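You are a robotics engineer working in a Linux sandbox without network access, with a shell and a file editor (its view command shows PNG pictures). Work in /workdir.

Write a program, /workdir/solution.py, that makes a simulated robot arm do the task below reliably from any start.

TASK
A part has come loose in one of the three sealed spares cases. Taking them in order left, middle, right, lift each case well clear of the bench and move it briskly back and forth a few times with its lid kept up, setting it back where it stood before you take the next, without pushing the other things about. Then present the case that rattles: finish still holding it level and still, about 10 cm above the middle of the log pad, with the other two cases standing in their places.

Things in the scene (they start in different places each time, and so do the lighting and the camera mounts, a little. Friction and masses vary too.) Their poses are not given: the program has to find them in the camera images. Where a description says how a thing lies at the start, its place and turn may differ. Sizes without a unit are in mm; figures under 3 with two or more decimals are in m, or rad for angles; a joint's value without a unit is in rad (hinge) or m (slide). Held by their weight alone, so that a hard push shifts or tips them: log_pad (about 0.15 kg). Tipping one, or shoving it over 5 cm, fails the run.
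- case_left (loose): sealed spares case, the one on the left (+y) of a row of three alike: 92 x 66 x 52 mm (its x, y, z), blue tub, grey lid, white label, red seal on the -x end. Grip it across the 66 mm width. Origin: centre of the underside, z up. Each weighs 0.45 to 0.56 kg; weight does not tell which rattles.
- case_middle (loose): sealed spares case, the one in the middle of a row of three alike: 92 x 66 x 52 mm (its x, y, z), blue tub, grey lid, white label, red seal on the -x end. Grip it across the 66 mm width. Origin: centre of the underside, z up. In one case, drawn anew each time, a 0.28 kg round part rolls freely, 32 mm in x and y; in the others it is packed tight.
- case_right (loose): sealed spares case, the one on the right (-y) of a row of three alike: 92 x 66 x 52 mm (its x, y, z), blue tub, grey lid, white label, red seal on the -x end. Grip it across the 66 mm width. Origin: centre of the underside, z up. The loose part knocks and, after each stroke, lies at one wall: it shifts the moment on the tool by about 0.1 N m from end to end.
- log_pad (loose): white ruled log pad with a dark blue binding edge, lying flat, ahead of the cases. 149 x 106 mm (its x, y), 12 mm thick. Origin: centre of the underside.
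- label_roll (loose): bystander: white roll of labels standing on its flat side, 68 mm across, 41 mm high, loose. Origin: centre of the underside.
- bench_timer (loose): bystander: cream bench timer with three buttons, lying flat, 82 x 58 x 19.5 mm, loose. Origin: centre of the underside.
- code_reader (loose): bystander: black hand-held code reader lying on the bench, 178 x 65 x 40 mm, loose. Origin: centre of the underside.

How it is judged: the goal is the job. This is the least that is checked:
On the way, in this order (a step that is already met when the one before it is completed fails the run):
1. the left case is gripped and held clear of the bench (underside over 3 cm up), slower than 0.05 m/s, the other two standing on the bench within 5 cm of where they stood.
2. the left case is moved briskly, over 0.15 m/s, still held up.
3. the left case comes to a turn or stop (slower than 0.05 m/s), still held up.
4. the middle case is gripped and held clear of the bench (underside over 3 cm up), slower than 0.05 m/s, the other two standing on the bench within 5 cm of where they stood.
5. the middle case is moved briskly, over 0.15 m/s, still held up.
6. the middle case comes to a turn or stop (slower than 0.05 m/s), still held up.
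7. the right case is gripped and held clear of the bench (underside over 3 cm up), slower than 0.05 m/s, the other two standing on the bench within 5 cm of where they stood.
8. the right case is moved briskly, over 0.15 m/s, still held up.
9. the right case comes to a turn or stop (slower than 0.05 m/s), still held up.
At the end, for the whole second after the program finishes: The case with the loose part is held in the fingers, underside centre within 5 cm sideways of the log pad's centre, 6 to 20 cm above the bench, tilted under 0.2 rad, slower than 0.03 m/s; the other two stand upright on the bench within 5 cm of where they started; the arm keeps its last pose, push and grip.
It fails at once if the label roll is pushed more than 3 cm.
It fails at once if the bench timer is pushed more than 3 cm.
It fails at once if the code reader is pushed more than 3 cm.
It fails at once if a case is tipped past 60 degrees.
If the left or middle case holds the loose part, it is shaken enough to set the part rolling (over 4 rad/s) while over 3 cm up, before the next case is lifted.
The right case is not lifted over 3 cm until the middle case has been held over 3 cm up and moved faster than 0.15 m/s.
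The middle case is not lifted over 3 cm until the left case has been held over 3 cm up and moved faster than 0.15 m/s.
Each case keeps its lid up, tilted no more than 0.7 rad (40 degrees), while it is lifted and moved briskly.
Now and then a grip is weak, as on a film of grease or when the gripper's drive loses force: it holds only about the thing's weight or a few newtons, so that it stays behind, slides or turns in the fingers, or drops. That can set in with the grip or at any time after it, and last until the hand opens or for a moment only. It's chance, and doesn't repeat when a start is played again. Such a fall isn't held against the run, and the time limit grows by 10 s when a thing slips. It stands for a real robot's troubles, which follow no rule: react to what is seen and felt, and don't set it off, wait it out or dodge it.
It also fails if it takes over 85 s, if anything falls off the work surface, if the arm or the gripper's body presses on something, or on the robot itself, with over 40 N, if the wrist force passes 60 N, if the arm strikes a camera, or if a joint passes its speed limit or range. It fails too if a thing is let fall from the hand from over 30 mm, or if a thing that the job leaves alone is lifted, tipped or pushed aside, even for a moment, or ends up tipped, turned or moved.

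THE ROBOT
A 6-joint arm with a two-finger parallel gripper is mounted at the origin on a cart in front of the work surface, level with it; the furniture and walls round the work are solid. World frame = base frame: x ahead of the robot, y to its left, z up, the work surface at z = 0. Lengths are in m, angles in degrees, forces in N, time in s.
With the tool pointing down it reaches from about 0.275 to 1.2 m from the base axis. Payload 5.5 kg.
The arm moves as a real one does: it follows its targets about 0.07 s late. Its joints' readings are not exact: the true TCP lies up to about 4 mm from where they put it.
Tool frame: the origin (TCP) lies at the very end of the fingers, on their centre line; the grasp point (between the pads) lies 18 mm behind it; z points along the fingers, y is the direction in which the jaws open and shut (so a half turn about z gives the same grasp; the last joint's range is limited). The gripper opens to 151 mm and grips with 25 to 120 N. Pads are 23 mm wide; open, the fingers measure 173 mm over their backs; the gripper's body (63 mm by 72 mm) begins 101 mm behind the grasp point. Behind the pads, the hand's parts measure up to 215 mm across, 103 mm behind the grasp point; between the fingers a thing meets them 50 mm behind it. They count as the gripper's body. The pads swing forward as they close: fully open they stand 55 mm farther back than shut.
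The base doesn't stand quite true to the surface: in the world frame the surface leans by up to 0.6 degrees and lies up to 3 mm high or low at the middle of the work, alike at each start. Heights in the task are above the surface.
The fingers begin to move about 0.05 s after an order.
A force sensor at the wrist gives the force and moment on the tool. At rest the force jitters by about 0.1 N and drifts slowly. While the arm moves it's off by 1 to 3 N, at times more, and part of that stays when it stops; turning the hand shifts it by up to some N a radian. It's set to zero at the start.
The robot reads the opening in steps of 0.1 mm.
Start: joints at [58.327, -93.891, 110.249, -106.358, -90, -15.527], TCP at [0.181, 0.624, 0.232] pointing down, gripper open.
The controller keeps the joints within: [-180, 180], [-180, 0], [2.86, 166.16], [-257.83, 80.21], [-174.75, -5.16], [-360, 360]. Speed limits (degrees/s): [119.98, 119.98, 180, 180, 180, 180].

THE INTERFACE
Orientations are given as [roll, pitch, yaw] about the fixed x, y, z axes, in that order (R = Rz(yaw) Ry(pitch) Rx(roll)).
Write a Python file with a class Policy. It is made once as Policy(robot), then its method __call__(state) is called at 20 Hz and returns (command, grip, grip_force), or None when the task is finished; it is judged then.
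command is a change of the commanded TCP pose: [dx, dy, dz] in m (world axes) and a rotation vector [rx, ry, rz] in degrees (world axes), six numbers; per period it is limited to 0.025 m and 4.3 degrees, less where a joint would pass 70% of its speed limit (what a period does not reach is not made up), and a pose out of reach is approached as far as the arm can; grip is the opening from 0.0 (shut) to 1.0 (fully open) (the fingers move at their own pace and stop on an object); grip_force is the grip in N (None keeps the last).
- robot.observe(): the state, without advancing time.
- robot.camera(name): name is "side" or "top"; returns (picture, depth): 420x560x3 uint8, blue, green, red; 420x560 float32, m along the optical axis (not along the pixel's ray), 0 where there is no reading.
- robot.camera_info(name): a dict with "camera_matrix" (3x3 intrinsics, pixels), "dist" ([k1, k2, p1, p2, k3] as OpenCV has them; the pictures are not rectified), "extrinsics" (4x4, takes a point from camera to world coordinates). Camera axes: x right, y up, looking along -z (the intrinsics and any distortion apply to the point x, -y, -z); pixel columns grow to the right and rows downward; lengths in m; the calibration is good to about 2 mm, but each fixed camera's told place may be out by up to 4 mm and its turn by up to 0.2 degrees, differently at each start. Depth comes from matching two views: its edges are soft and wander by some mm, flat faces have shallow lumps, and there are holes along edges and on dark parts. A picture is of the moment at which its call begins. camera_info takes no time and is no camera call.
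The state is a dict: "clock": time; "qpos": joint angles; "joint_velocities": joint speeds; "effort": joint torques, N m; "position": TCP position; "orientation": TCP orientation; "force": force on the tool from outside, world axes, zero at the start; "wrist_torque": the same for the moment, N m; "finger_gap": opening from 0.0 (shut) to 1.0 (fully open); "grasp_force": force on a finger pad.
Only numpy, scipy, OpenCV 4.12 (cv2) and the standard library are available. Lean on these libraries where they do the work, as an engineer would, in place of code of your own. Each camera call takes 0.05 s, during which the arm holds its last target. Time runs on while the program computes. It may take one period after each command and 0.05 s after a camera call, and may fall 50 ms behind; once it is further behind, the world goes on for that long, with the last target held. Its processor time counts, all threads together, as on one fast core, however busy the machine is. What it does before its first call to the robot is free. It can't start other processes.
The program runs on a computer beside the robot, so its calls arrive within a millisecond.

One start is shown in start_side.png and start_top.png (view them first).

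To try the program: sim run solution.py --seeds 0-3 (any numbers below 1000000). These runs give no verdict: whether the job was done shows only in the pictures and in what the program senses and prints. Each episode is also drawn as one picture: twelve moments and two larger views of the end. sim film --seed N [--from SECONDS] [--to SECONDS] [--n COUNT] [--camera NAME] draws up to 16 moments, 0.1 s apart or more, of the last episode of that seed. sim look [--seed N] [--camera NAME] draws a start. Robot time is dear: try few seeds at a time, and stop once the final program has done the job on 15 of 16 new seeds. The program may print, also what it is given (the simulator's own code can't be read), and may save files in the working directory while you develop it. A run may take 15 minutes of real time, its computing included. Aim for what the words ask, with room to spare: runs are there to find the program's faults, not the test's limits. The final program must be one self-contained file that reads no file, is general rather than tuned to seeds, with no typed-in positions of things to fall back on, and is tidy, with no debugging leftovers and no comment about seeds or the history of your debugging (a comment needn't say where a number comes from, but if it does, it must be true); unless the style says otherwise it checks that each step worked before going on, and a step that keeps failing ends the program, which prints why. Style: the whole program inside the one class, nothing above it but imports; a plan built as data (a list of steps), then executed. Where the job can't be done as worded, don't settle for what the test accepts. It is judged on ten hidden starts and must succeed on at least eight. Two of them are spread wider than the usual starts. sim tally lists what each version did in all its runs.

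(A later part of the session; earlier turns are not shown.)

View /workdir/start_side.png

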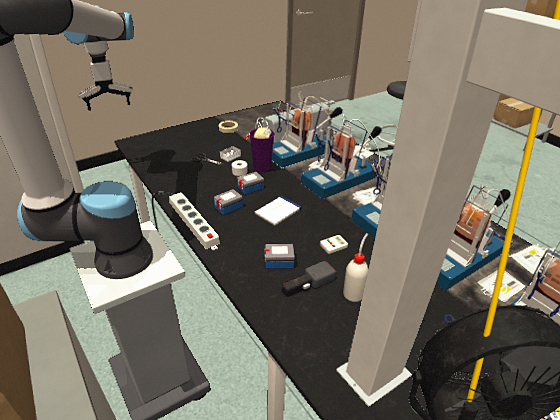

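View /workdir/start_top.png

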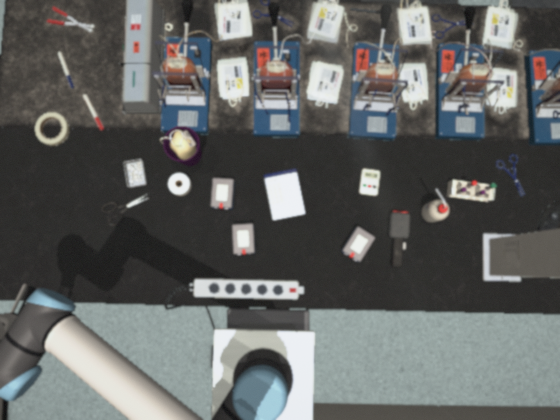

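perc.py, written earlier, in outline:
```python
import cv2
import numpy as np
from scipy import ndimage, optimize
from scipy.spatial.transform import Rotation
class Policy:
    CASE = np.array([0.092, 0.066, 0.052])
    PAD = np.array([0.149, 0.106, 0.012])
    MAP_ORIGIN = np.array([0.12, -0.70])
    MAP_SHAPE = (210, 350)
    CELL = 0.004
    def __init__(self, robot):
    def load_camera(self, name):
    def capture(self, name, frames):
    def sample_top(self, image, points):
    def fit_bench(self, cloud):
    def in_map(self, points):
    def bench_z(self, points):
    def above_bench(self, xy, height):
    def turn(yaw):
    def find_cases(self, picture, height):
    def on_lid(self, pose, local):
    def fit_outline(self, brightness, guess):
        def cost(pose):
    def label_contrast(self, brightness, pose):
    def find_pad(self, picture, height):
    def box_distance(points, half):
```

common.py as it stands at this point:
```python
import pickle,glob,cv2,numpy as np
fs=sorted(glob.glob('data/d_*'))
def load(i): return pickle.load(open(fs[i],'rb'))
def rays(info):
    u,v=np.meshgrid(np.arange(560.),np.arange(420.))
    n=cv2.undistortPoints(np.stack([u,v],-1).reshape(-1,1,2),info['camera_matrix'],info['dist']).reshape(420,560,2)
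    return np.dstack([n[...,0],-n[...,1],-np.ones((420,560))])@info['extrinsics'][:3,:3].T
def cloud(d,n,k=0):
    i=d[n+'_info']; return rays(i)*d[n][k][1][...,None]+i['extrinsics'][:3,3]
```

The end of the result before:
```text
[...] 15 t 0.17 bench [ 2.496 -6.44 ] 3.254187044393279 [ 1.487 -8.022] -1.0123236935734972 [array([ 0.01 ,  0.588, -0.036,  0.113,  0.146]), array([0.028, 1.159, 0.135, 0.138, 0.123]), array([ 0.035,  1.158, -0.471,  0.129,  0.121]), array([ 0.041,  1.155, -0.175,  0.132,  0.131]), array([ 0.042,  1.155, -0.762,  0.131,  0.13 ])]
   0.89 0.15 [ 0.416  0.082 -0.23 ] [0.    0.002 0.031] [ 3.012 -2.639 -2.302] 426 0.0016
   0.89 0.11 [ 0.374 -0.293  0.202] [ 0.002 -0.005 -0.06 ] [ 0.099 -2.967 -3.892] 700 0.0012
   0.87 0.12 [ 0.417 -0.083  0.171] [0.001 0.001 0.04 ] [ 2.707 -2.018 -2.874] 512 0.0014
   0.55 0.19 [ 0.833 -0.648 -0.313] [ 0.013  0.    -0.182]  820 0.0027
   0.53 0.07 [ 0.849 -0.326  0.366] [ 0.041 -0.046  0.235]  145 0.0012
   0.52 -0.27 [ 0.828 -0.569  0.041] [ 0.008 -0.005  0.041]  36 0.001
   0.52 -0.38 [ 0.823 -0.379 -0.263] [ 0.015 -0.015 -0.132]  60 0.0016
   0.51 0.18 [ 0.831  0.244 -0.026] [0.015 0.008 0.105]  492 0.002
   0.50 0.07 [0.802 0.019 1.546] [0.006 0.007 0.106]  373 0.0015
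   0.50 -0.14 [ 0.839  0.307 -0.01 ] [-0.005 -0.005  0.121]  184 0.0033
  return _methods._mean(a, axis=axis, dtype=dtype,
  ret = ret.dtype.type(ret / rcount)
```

```bash
cd /workdir; cp perc.py exp1.py; cat >> exp1.py <<'E'

Base=Policy
import pickle,time
class Policy(Base):
    def __init__(s,r):
        super().__init__(r); s.g=s.run(); s.log=[]; s.tag=''; s.pics=[]
    def __call__(s,st):
        s.st=st; s.log.append((s.tag,st)); o=next(s.g,None)
        if o is None: pickle.dump((s.log,s.pics,s.cameras),open('data/e_%d.pkl'%time.time_ns(),'wb'))
        return o
    def move(s,p,yaw,T):
        n=round(T*20); u=np.linspace(0,1,n+1); w=np.diff(10*u**3-15*u**4+6*u**5)
        d=np.r_[p-s.p,0,0,np.degrees(yaw-s.yaw)]; s.p=np.array(p); s.yaw=yaw
        for k in w: yield d*k,s.grip,s.f
    def wait(s,T):
        for _ in range(round(T*20)): yield np.zeros(6),s.grip,s.f
    def snap(s):
        s.pics.append((s.tag,s.robot.observe(),s.capture('side',1)))
    def run(s):
        p=s; s.p=s.st['position'].copy(); s.yaw=np.radians(s.st['orientation'][2]); s.grip=.64; s.f=60
        pic,cl=p.capture('top',3); p.bench=p.fit_bench(cl)
        h=cl[...,2]-p.bench_z(cl); h=cv2.medianBlur(np.nan_to_num(h).astype(np.float32),3)
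        f=sorted([a[2] for a in p.find_cases(pic,h)[:3]],key=lambda a:-a[1])
        _,sc=p.capture('side',3); sb=p.fit_bench(sc)
        off=np.mean([p.fit_box(sc,p.above_bench(a,0.026),a[2])[0] for a in f],0); p.bench=(p.bench+sb)/2
        for i,a in enumerate(f):
            a[:2]+=off[:2]/2; yaw=a[2]
            s.tag='go'; yield from s.move(s.above_bench(a,.2),yaw,2.2); yield from s.move(s.above_bench(a,.07),yaw,.8); yield from s.wait(.2); s.snap()
            s.tag='down'; yield from s.move(s.above_bench(a,.010),yaw,1.0); yield from s.wait(.3); s.snap()
            s.tag='close'; s.grip=0; yield from s.wait(1.2); s.snap()
            s.tag='lift'; c=s.above_bench(a,.09); yield from s.move(c,yaw,1.2); yield from s.wait(.5); s.snap()
            for ax in (1,0):
                s.tag='shake%d'%ax; d=np.r_[s.turn(yaw)[:,ax],0]*.035
                for k in (1,-1,1,-1,0):
                    yield from s.move(c+k*d,yaw,.45); yield from s.wait(.7)
                s.snap()
            s.tag='put'; yield from s.move(s.above_bench(a,.010),yaw,1.2); yield from s.wait(.3)
            s.tag='open'; s.grip=.64; yield from s.wait(.8)
            s.tag='up'; yield from s.move(s.above_bench(a,.15),yaw,.8)
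E
sim run exp1.py --seeds 0-1; python3 -c "import matplotlib; print('mpl')"
```

```text
seed 0: stopped at 67.40 s: the program stopped with an error, or used up its computing time (67.4 s, 0.2 s of it while the program computed)
  peaks (forces smoothed over 0.04 s; joint_speed as a share of its limit): {'wrist_N': 14.58, 'joint_speed': 0.43}
  printed:
    Traceback (most recent call last):
      File "/workdir/exp1.py", line 155, in __call__
        if o is None: pickle.dump((s.log,s.pics,s.cameras),open('data/e_%d.pkl'%time.time_ns(),'wb'))
                      ~~~~~~~~~~~^^^^^^^^^^^^^^^^^^^^^^^^^^^^^^^^^^^^^^^^^^^^^^^^^^^^^^^^^^^^^^^^^^^^
    OSError: [Errno 27] File too large
seed 1: stopped at 67.38 s: the program stopped with an error, or used up its computing time (67.38 s, 0.17 s of it while the program computed)
  peaks (forces smoothed over 0.04 s; joint_speed as a share of its limit): {'wrist_N': 18.78, 'joint_speed': 0.33}
  printed:
    Traceback (most recent call last):
      File "/workdir/exp1.py", line 155, in __call__
        if o is None: pickle.dump((s.log,s.pics,s.cameras),open('data/e_%d.pkl'%time.time_ns(),'wb'))
                      ~~~~~~~~~~~^^^^^^^^^^^^^^^^^^^^^^^^^^^^^^^^^^^^^^^^^^^^^^^^^^^^^^^^^^^^^^^^^^^^
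    OSError: [Errno 27] File too large
seed 0 drawn, picture: /workdir/pics/film_18_0.png
seed 1 drawn, picture: /workdir/pics/film_18_1.png
2 run
Traceback (most recent call last):
  File "<string>", line 1, in <module>
    import matplotlib; print('mpl')
    ^^^^^^^^^^^^^^^^^
ModuleNotFoundError: No module named 'matplotlib'
```

```bash
cd /workdir; ls -la data/e_*; cat > salv.py <<'E'
import pickle,glob
for k,f in enumerate(sorted(glob.glob('data/e_*'))):
    u=pickle._Unpickler(open(f,'rb'))
    try: u.load()
    except Exception as e: print(e)
    st=u.metastack+[u.stack]
    print([[type(x).__name__ for x in s][:5]+[len(s)] for s in st])
    pickle.dump((st[0][0],[x for x in st[1] if isinstance(x,tuple) and len(x)==3]),open('data/s_%d.pkl'%k,'wb'))
E
python3 salv.py
cat > plot.py <<'E'
import numpy as np,cv2
from scipy.spatial.transform import Rotation as Ro
def plot(log,name,t0=0,t1=1e9):
    log=[l for l in log if t0<=l[1]['clock']<=t1]
    g=lambda k:np.array([s[k] for _,s in log]); t=g('clock')
    R=Ro.from_euler('z',g('orientation')[:,2:3],degrees=True).inv()
    ch=[('F',R.apply(g('force'))),('M',R.apply(g('wrist_torque'))),('gap',g('finger_gap')[:,None]*151),('gf',g('grasp_force')[:,None]),('z',g('position')[:,2:])]
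    W=1900;ims=[]
    for n,v in ch:
        H=400 if n in'FM' else 130
        im=np.full((H,W,3),255,np.uint8); lo,hi=v.min(),v.max()+1e-9; X=60+(t-t[0])/(t[-1]-t[0])*(W-70)
        for y in np.linspace(lo,hi,9 if H>200 else 3):
            Y=int(H-10-(y-lo)/(hi-lo)*(H-20)); cv2.line(im,(60,Y),(W,Y),(225,)*3); cv2.putText(im,'%.3g'%y,(0,Y+4),0,.4,(0,0,0))
        for i in range(len(log)):
            if i==0 or log[i][0]!=log[i-1][0]:
                cv2.line(im,(int(X[i]),0),(int(X[i]),H),(200,)*3)
                cv2.putText(im,log[i][0] if n=='F' else '%.1f'%t[i] if n=='M' else '',(int(X[i]),12+12*(i%3)),0,.4,(0,0,0))
        for c,col in zip(v.T,[(0,0,255),(0,150,0),(255,0,0)]):
            cv2.polylines(im,[np.c_[X,H-10-(c-lo)/(hi-lo)*(H-20)].astype(np.int32)],False,col,1,cv2.LINE_AA)
        ims.append(im)
    cv2.imwrite(name,np.vstack(ims))
E
python3 -c "
import pickle
from plot import *
for k in (0,1): plot(pickle.load(open('data/s_%d.pkl'%k,'rb'))[0],'pics/p%d.png'%k)"
```

View /workdir/pics/p0.png

View /workdir/pics/p1.png

View /workdir/pics/film_18_0.png

```text
-rw-r--r-- 1 agent agent 67108864 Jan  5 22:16 data/e_1799187369707346484.pkl
-rw-r--r-- 1 agent agent 67108864 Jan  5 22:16 data/e_1799187373610173882.pkl

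[['list', 'list', 2], ['tuple', 'tuple', 'tuple', 'tuple', 'tuple', 11], ['int', 'tuple', 'Float64DType', 'bool', 'bytes', 5]]

[['list', 'list', 2], ['tuple', 'tuple', 'tuple', 'tuple', 'tuple', 11], ['int', 'tuple', 'Float64DType', 'bool', 'bytes', 5]]
```

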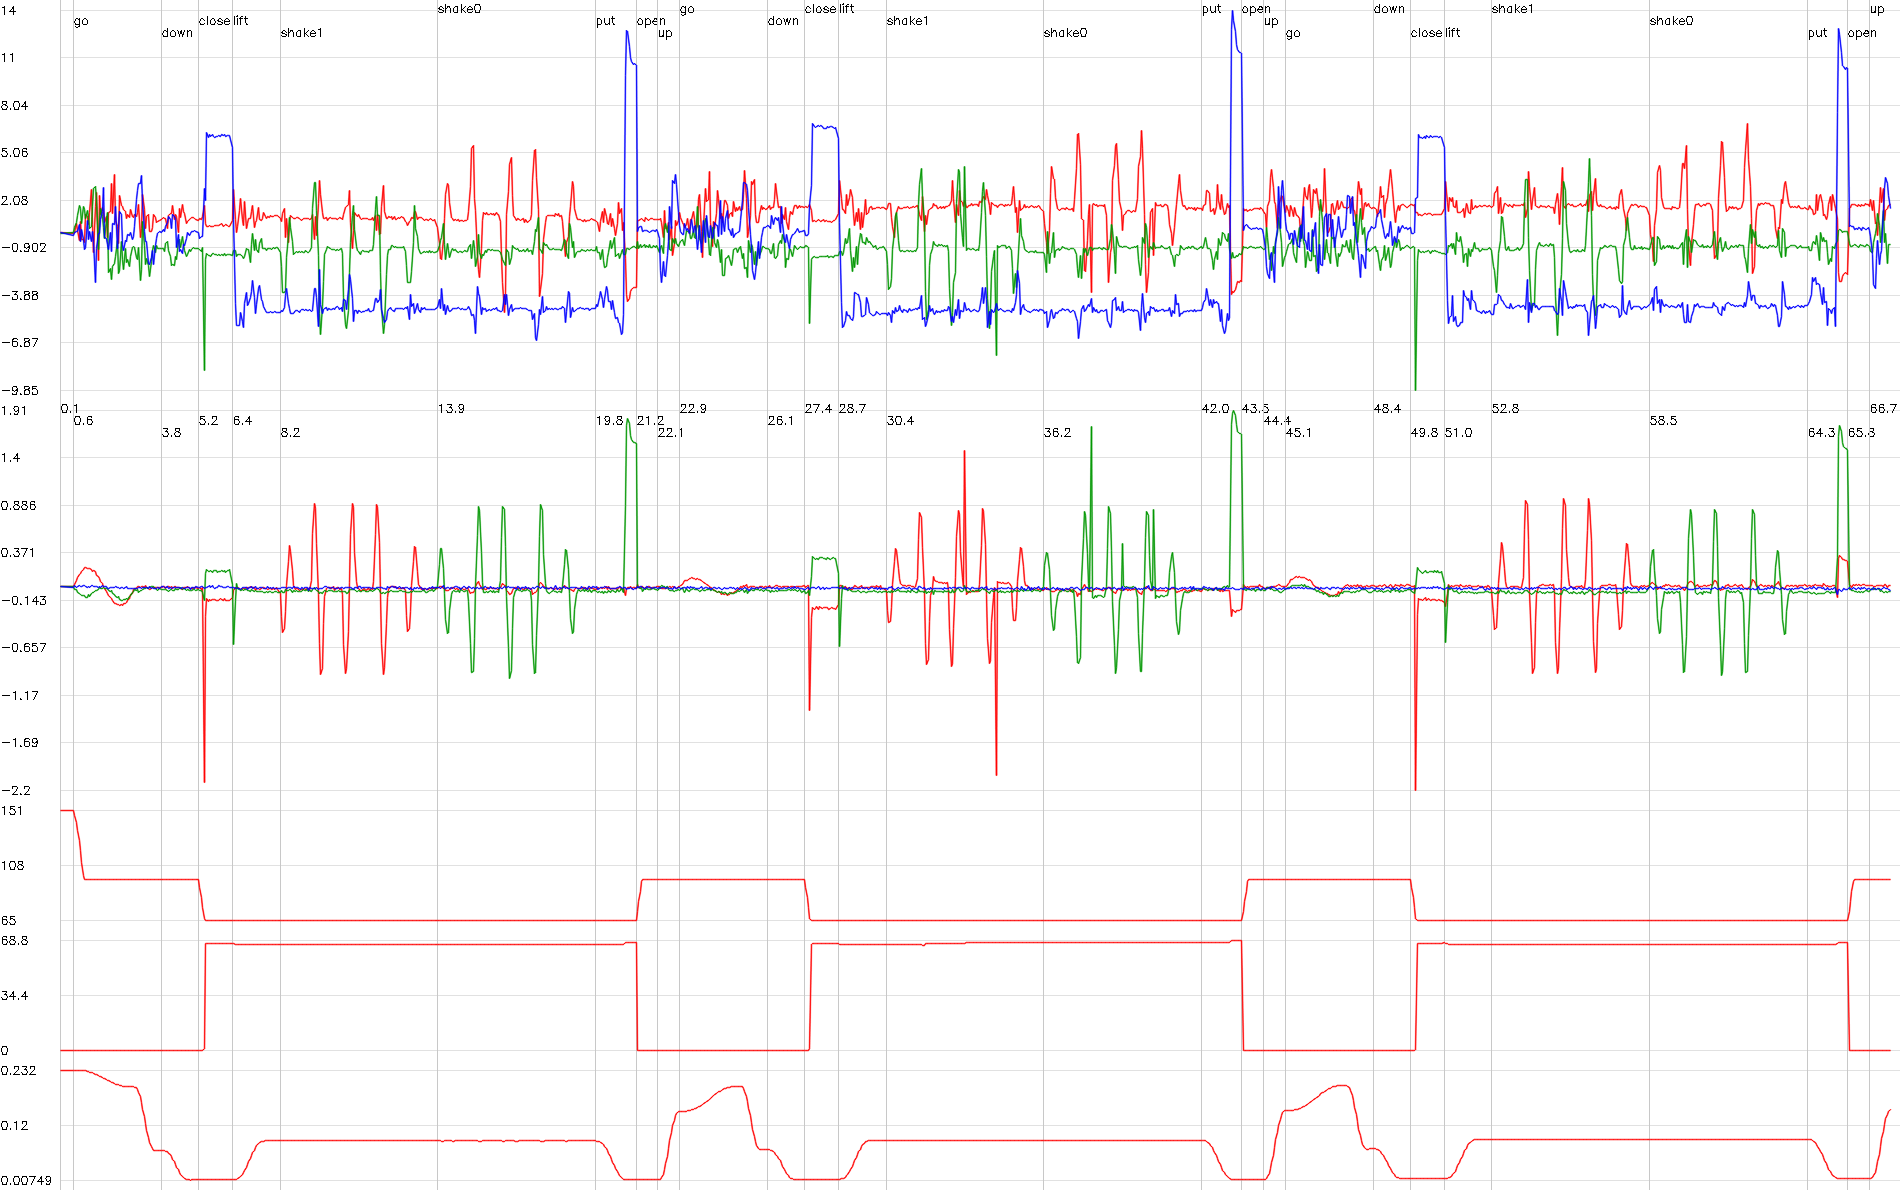

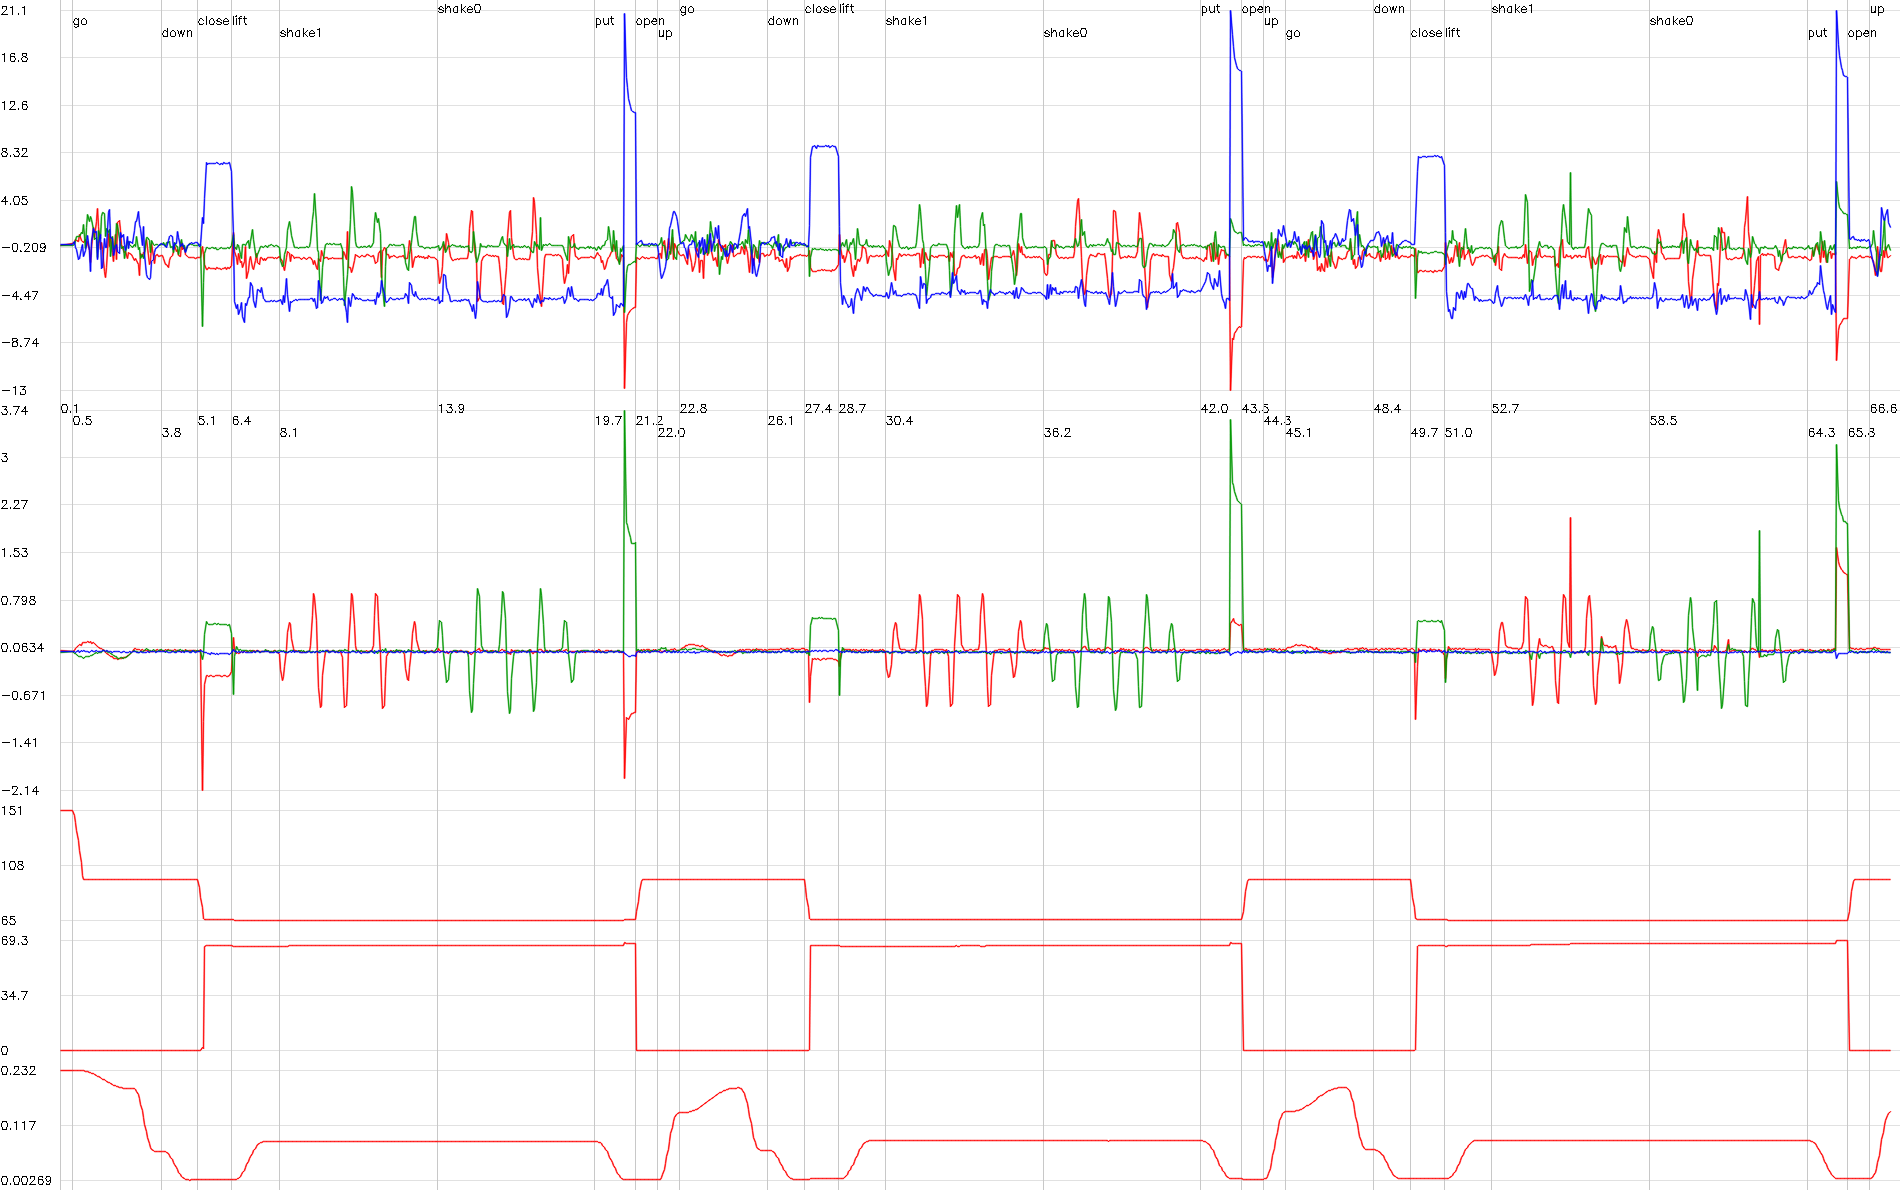

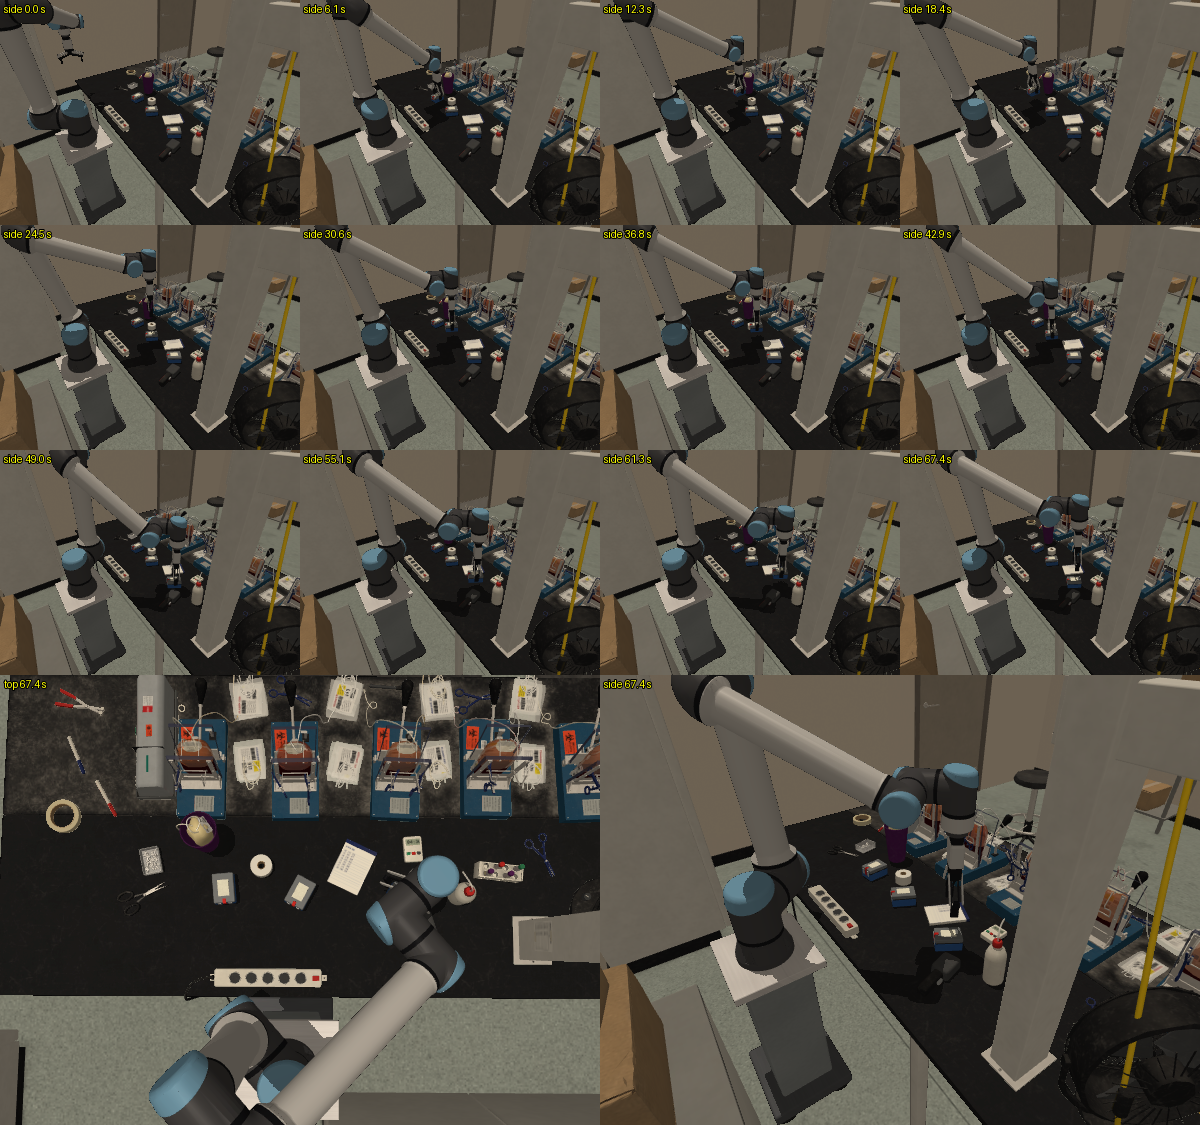

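```bash
cd /workdir; rm data/e_*; cat > t2.py <<'E'
import pickle
from plot import *
np.set_printoptions(precision=0,suppress=True,linewidth=200)
rows=[]
for k in (0,1):
    log,pics=pickle.load(open('data/s_%d.pkl'%k,'rb'))
    for ax in (1,0):
        S=[s for t,s in log if t=='shake%d'%ax]
        M=np.array([Ro.from_euler('z',-s['orientation'][2],degrees=True).apply(s['wrist_torque']) for s in S]).reshape(3,5,23,3)[...,1-ax]
        for c in range(3):
            print(k,ax,c,M[c,:,13:19].mean(1)*1e3,M[c,:,13:].std(1)*1e3)
            if c==k+1 or (k==0 and c==0): print((M[c,:,8:]*1e3).astype(int))
    rows.append(np.hstack([cv2.resize(pics[j][2][0][100:260,170:300].astype(np.uint8),None,fx=3.5,fy=3.5,interpolation=cv2.INTER_CUBIC) for j in (1,3,8,9)]))
cv2.imwrite('pics/held.png',np.vstack(rows))
E
python3 t2.py
```

View /workdir/pics/held.png

```text
0 1 0 [-27. -14. -33.  -4. -24.] [ 6. 12. 10.  9.  7.]
[[ 385  171   17  -31  -18  -22  -36  -25  -28  -29  -19  -34  -18  -21  -35]
 [-882 -400 -105  -19   -8   -9   -6  -14    1  -38  -18   -5   -9  -34  -13]
 [ 856  369   57   -7  -16  -43  -37  -25  -19  -39  -31  -11  -40  -22  -33]
 [-876 -399 -117  -28    0    6    2   -2   -4  -11  -14  -16  -20  -16   -7]
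 [ 428  169   26   -9  -24  -22  -32  -17  -26  -28  -16  -14  -22   -9  -23]]
0 1 1 [ 12.  55. -60.  46. -21.] [ 7.  9. 12.  8.  9.]
[[  390   202    84    31    12    11    15     8    12    13     9    -1     0    -8     4]
 [ -786  -376   -97   -18   109    65    61    60    45    48    49    38    51    35    44]
 [  780   379    99     3  1477   -84   -68   -49   -65   -56   -38   -49   -46   -55   -51]
 [ -798  -388  -119    -8 -2038    57    49    51    32    50    36    35    40    46    37]
 [  412   215    66    18     9    -3   -17   -21   -33   -28   -19   -18   -24   -28   -34]]
0 1 2 [ 1. 17. -1. 17.  2.] [6. 5. 8. 4. 7.]
0 0 0 [-46. -52. -42. -56. -41.] [ 7.  8.  8.  7. 11.]
[[-496 -252  -78  -49  -35  -49  -49  -41  -59  -34  -41  -49  -55  -41  -42]
 [ 826  371   42  -59  -56  -55  -62  -47  -43  -63  -41  -59  -55  -49  -61]
 [-904 -447 -120  -41  -40  -27  -44  -43  -52  -37  -44  -36  -30  -39  -50]
 [ 830  351   34  -39  -61  -72  -58  -56  -45  -51  -54  -62  -55  -48  -60]
 [-479 -247  -87  -49  -30  -48  -38  -32  -51  -29  -47  -54  -34  -63  -37]]
0 0 1 [ -43. -107.   -0. -105.  -47.] [ 9. 12.  8.  9. 16.]
[[-453 -261 -106  -73  -53  -46  -33  -41  -40  -49  -46  -37  -31  -57  -26]
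 [ 775  359   33  -50 1735 -118 -127  -94 -116  -97  -89  -97 -100 -118 -100]
 [-876 -462 -153  -46  467   18   -3    2   -9   -7   -3   -3    2   -7  -11]
 [ 773  343   63  -42  833 -121  -95 -109 -111  -98  -94 -102 -100  -89  -94]
 [-475 -255 -122  -70  -55  -64  -59  -58  -49  -32  -17  -28  -28  -41  -26]]
0 0 2 [-61. -64. -56. -63. -61.] [8. 9. 8. 6. 5.]
Traceback (most recent call last):
  File "/workdir/t2.py", line 13, in <module>
    rows.append(np.hstack([cv2.resize(pics[j][2][0][100:260,170:300].astype(np.uint8),None,fx=3.5,fy=3.5,interpolation=cv2.INTER_CUBIC) for j in (1,3,8,9)]))
                                      ~~~~^^^
IndexError: list index out of range
```

```text
The path /workdir/pics/held.png does not exist. Please provide a valid path.
```

```bash
cd /workdir; python3 -c "
import pickle
l,p=pickle.load(open('data/s_0.pkl','rb'));print(len(p))"; sed -i 's/(1,3,8,9)/(0,1,3,7)/' t2.py; python3 t2.py | tail -16
```

View /workdir/pics/held.png

```text
7
 [ -798  -388  -119    -8 -2038    57    49    51    32    50    36    35    40    46    37]
 [  412   215    66    18     9    -3   -17   -21   -33   -28   -19   -18   -24   -28   -34]]
0 1 2 [ 1. 17. -1. 17.  2.] [6. 5. 8. 4. 7.]
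0 0 0 [-46. -52. -42. -56. -41.] [ 7.  8.  8.  7. 11.]
[[-496 -252  -78  -49  -35  -49  -49  -41  -59  -34  -41  -49  -55  -41  -42]
 [ 826  371   42  -59  -56  -55  -62  -47  -43  -63  -41  -59  -55  -49  -61]
 [-904 -447 -120  -41  -40  -27  -44  -43  -52  -37  -44  -36  -30  -39  -50]
 [ 830  351   34  -39  -61  -72  -58  -56  -45  -51  -54  -62  -55  -48  -60]
 [-479 -247  -87  -49  -30  -48  -38  -32  -51  -29  -47  -54  -34  -63  -37]]
0 0 1 [ -43. -107.   -0. -105.  -47.] [ 9. 12.  8.  9. 16.]
[[-453 -261 -106  -73  -53  -46  -33  -41  -40  -49  -46  -37  -31  -57  -26]
 [ 775  359   33  -50 1735 -118 -127  -94 -116  -97  -89  -97 -100 -118 -100]
 [-876 -462 -153  -46  467   18   -3    2   -9   -7   -3   -3    2   -7  -11]
 [ 773  343   63  -42  833 -121  -95 -109 -111  -98  -94 -102 -100  -89  -94]
 [-475 -255 -122  -70  -55  -64  -59  -58  -49  -32  -17  -28  -28  -41  -26]]
0 0 2 [-61. -64. -56. -63. -61.] [8. 9. 8. 6. 5.]
Traceback (most recent call last):
  File "/workdir/t2.py", line 13, in <module>
    rows.append(np.hstack([cv2.resize(pics[j][2][0][100:260,170:300].astype(np.uint8),None,fx=3.5,fy=3.5,interpolation=cv2.INTER_CUBIC) for j in (0,1,3,7)]))
                                      ~~~~^^^
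IndexError: list index out of range
```

```text
The path /workdir/pics/held.png does not exist. Please provide a valid path.
```

```bash
cd /workdir; sed -i 's/(0,1,3,7)/(0,1,3,6)/' t2.py; python3 t2.py | tail -16
```

View /workdir/pics/held.png

```text
1 1 0 [0. 5. 1. 6. 3.] [ 6.  8.  8. 10.  8.]
1 1 1 [21. 30. 22. 29. 21.] [7. 3. 8. 6. 6.]
1 1 2 [ 55.  90. -15.  90.  22.] [ 6. 11.  8. 14. 10.]
[[ 454  258  115   79   65   61   59   53   53   53   52   45   38   55   46]
 [-756 -364  -95   22  196  103   92   78   88   94   79   64   69   85   82]
 [ 824  437  160   63 2080  -15  -19  -18  -12   -9  -16    2   -3    0   -3]
 [-775 -369  -84   20  233  109   97   89   94   63   86   66   70   78   96]
 [ 448  259  115   48   50   33   32   32   11   13    8   25   14   15   10]]
1 0 0 [ 6.  4. 12.  5. 10.] [ 5. 10.  8.  6.  7.]
1 0 1 [-17. -12.  -7. -10.  -9.] [ 3.  7.  9. 10.  7.]
1 0 2 [-29. -71.  30. -66. -11.] [10. 13. 10. 13. 13.]
[[-428 -215  -88  -60  -50  -37  -29  -31  -23  -20  -34   -4  -13  -12  -12]
 [ 751  368   90   -8 -597  -90  -85  -61  -64  -54  -72  -68  -45  -62  -60]
 [-818 -406 -118  -29  106   37   26   42   31   25   18   10   20   23   11]
 [ 745  378   99  -10 1869  -82  -68  -72  -52  -73  -47  -49  -44  -51  -49]
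 [-451 -246  -89  -50  -30  -19  -23    3   -4  -19   -3   -7    0   21    4]]
```

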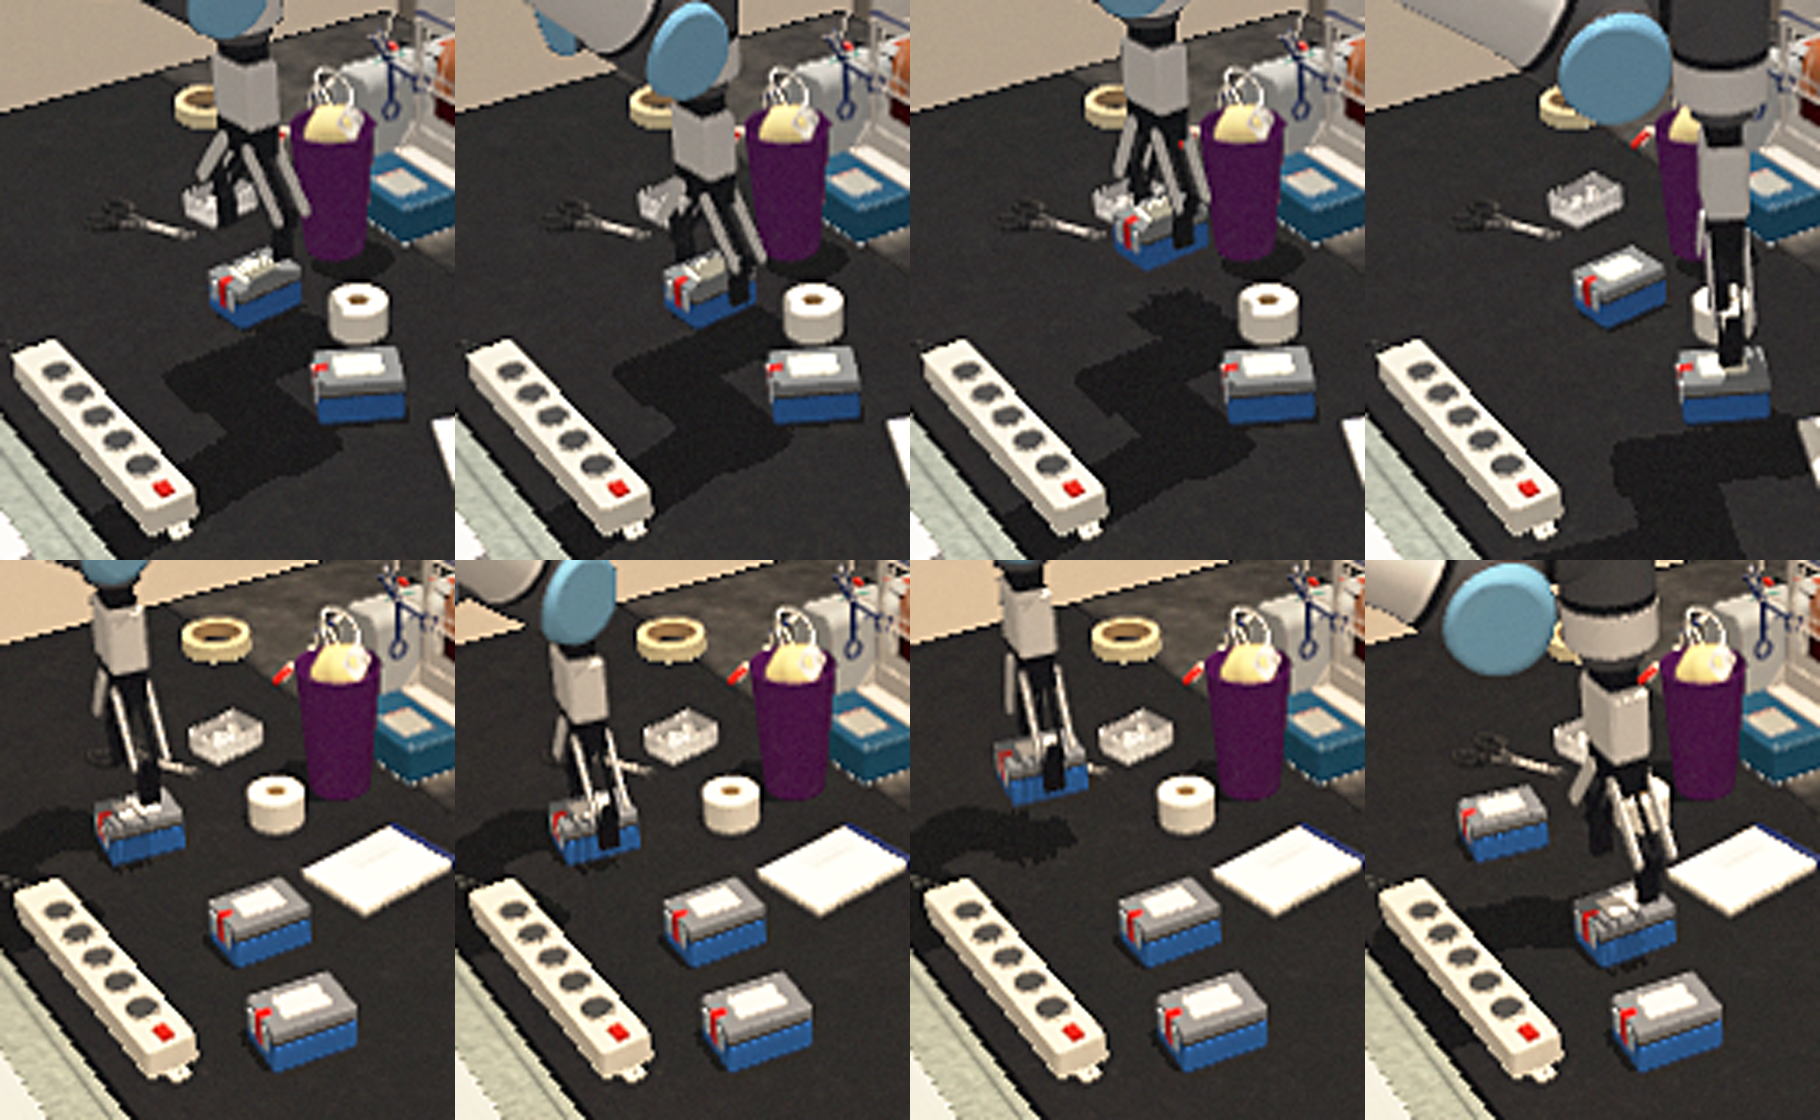

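```bash
cd /workdir; cat > t3.py <<'E'
import pickle
from plot import *
from perc import *
np.set_printoptions(precision=1,suppress=True,linewidth=200)
P=Policy; rows=[]
for k in (0,1):
    log,pics=pickle.load(open('data/s_%d.pkl'%k,'rb')); row=[]
    for tag,st,(pic,cl) in pics[2:6]:
        R=Ro.from_euler('z',st['orientation'][2],degrees=True).as_matrix()
        pts=(cl.reshape(-1,3)-st['position']-[0,0,.016])@R; col=pic.reshape(-1,3)
        m=np.abs(pts).max(1)<.08; pts=pts[m]; col=col[m]
        ims=[]
        for a,b in ((0,2),(1,2),(0,1)):
            im=np.full((400,400,3),(200,255,200),np.uint8)
            for q,c in zip(pts,col): cv2.circle(im,(int(200+q[a]*2500),int(200-q[b]*2500)),3,c.tolist(),-1)
            h=(P.CASE/2*2500).astype(int); cv2.rectangle(im,(200-h[a],200-h[b]),(200+h[a],200+h[b]),(0,0,255)); ims.append(im)
        if tag in('lift','shake0'): rows.append(np.vstack(ims))
        q=pts[(abs(pts[:,0])>.018)&(abs(pts[:,1])<.045)&(np.hypot(pts[:,0],pts[:,2])<.065)]
        r=optimize.least_squares(lambda s:P.box_distance(Ro.from_rotvec([0,-s[3],0]).apply(q-s[:3]),P.CASE/2),np.zeros(4),loss='cauchy',f_scale=.002,x_scale=[1,1,1,30])
        print(tag,len(q),r.x[:3]*1e3,np.degrees(r.x[3]).round(1), np.median(col[(col[:,0]>col[:,2]*1.8)],0))
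cv2.imwrite('pics/c.png',np.hstack(rows))
E
python3 t3.py
```

View /workdir/pics/c.png

```text
close 368 [-3.6 -0.4 -0.1] -2.1 [113.  67.  32.]
lift 246 [-5.1  4.  -0.2] -3.9 [114.  68.  33.]
shake1 248 [-4.8  0.9  2.8] -3.7 [113.5  67.   33. ]
shake0 247 [-4.3  1.7  2.1] -7.0 [113.  67.  32.]
close 356 [ 5.2  2.7 -1.6] 1.0 [124.  79.  39.]
lift 200 [6.8 4.7 6.8] -12.6 [126.5  79.   40. ]
shake1 199 [7.5 3.6 8.4] -16.3 [128.  80.  40.]
shake0 203 [8.4 3.7 6. ] -10.0 [124.  77.  39.]
```

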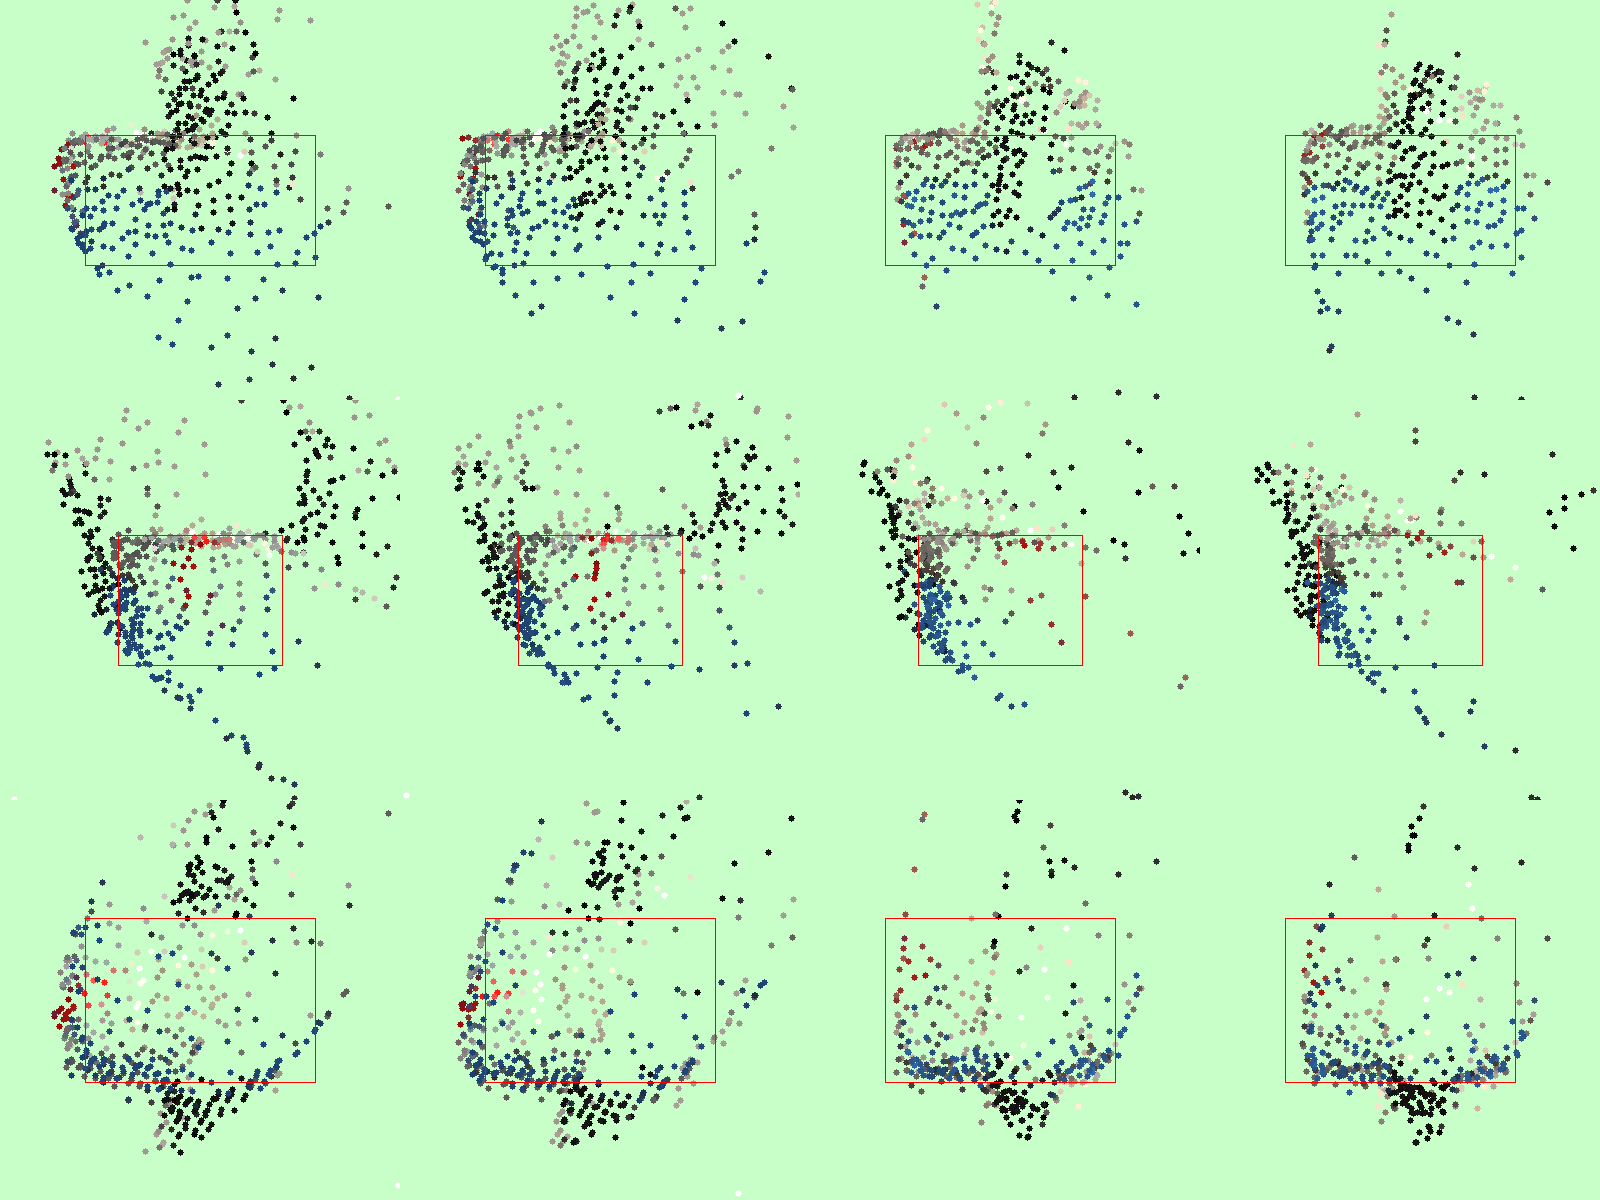

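```bash
cd /workdir; cat > t4.py <<'E'
from common import *
np.set_printoptions(precision=1,suppress=True,linewidth=200)
for i in range(0,16,2):
    d=load(i); P=cloud(d,'side'); hsv=cv2.cvtColor(d['side'][0][0].astype(np.float32),cv2.COLOR_BGR2HSV)
    b=(hsv[...,0]>180)&(hsv[...,0]<250)&(hsv[...,1]>.3)&(hsv[...,2]>60)&(P[...,2]>.008)&(P[...,2]<.07)&(abs(P[...,1])<.4)
    print(i,[np.percentile(hsv[b&m]*[1,100,1],[10,50,90],axis=0).T.ravel() for m in ((P[...,0]>.25)&(P[...,0]<.6),(P[...,0]>.77)&(P[...,0]<1))])
for k in (0,1):
    log,_=pickle.load(open('data/s_%d.pkl'%k,'rb'))
    S=[s for t,s in log if t=='put'][17:30]
    print(np.array([[s['position'][2]*1e3,s['force'][2]] for s in S]).T)
    S=[s for t,s in log if t=='close'][:10]
    print(np.array([[s['position'][2]*1e3,s['finger_gap']*151,s['grasp_force'],s['force'][1]] for s in S]).T)
E
python3 t4.py
```

```text
0 [array([211.4, 212.8, 214.3,  63.5,  68.6,  71.9, 111.3, 134. , 158. ]), array([196.8, 199. , 201.1,  52.1,  65.9,  74. ,  69. ,  88. , 125. ])]
2 [array([213.4, 215.3, 217.9,  55.5,  70.3,  75.2,  88. , 109. , 121. ]), array([199.6, 201.8, 203.8,  54. ,  67.4,  75.9,  75. ,  88. , 144. ])]
4 [array([212.5, 214.2, 216.8,  63.6,  70.9,  74.4,  88. , 108. , 133.7]), array([197.6, 201.5, 204. ,  52.3,  67.6,  76.5,  65. ,  98. , 146. ])]
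6 [array([213.3, 215.1, 218.3,  66.3,  74.5,  79. ,  86. , 101. , 110.1]), array([201.1, 204.6, 208.2,  58.8,  73.2,  82.4,  67. ,  79. , 134. ])]
8 [array([211.2, 213.2, 215.1,  42.7,  47.3,  56.6, 104. , 110. , 117.5]), array([194.5, 198.8, 201.3,  32.1,  40.5,  54.3,  79. , 102.5, 140. ])]
10 [array([215.6, 219.5, 222.4,  35.8,  41.9,  54.5, 115. , 126. , 137.8]), array([198.8, 201.3, 204. ,  31.9,  37.2,  44.2,  87. , 106. , 119. ])]
12 [array([211.1, 213. , 214.8,  67.6,  71.8,  76.3,  93.6, 100. , 128.4]), array([200.3, 202.4, 204.4,  50.2,  67.5,  77.9,  71. , 127. , 150. ])]
14 [array([211.1, 213.1, 215.6,  63.4,  70.8,  75.6,  85. , 107. , 131.5]), array([198.5, 200.7, 203.3,  52.5,  66.7,  76.3,  73. ,  86. , 115. ])]
[[20.8 16.8 13.4 10.8  8.9  7.9  8.   8.   8.   8.   8.   8.   8. ]
 [-5.6 -5.7 -6.4 -6.2 -5.1  9.9 12.7 12.7 11.7 11.1 10.8 10.6 10.6]]
[[ 7.6  7.6  7.6  7.6  7.6  8.   8.   8.   8.   8. ]
 [96.6 90.2 82.4 74.3 66.3 65.  65.  65.  65.  65. ]
 [ 0.   0.   0.   0.   1.1 66.3 66.7 66.7 66.7 66.7]
 [-0.9 -0.9 -1.1 -0.8 -8.4 -1.6 -1.3 -1.3 -1.4 -1.5]]
[[16.1 11.9  8.5  6.   4.2  3.1  3.1  3.1  3.1  3.1  3.1  3.2  3.1]
 [-5.5 -5.6 -5.2 -5.2 -5.5 20.8 15.1 14.1 13.2 12.4 12.1 12.  11.9]]
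[[ 2.7  2.8  2.7  2.8  2.8  3.2  3.2  3.1  3.2  3.1]
 [96.6 90.2 82.4 74.3 66.3 65.1 65.1 65.1 65.1 65.1]
 [ 0.   0.   0.   1.4  0.9 65.5 65.9 66.  66.  66. ]
 [ 0.2  0.2  0.2 -7.2 -3.1 -0.5  0.1  0.1  0.   0. ]]
```

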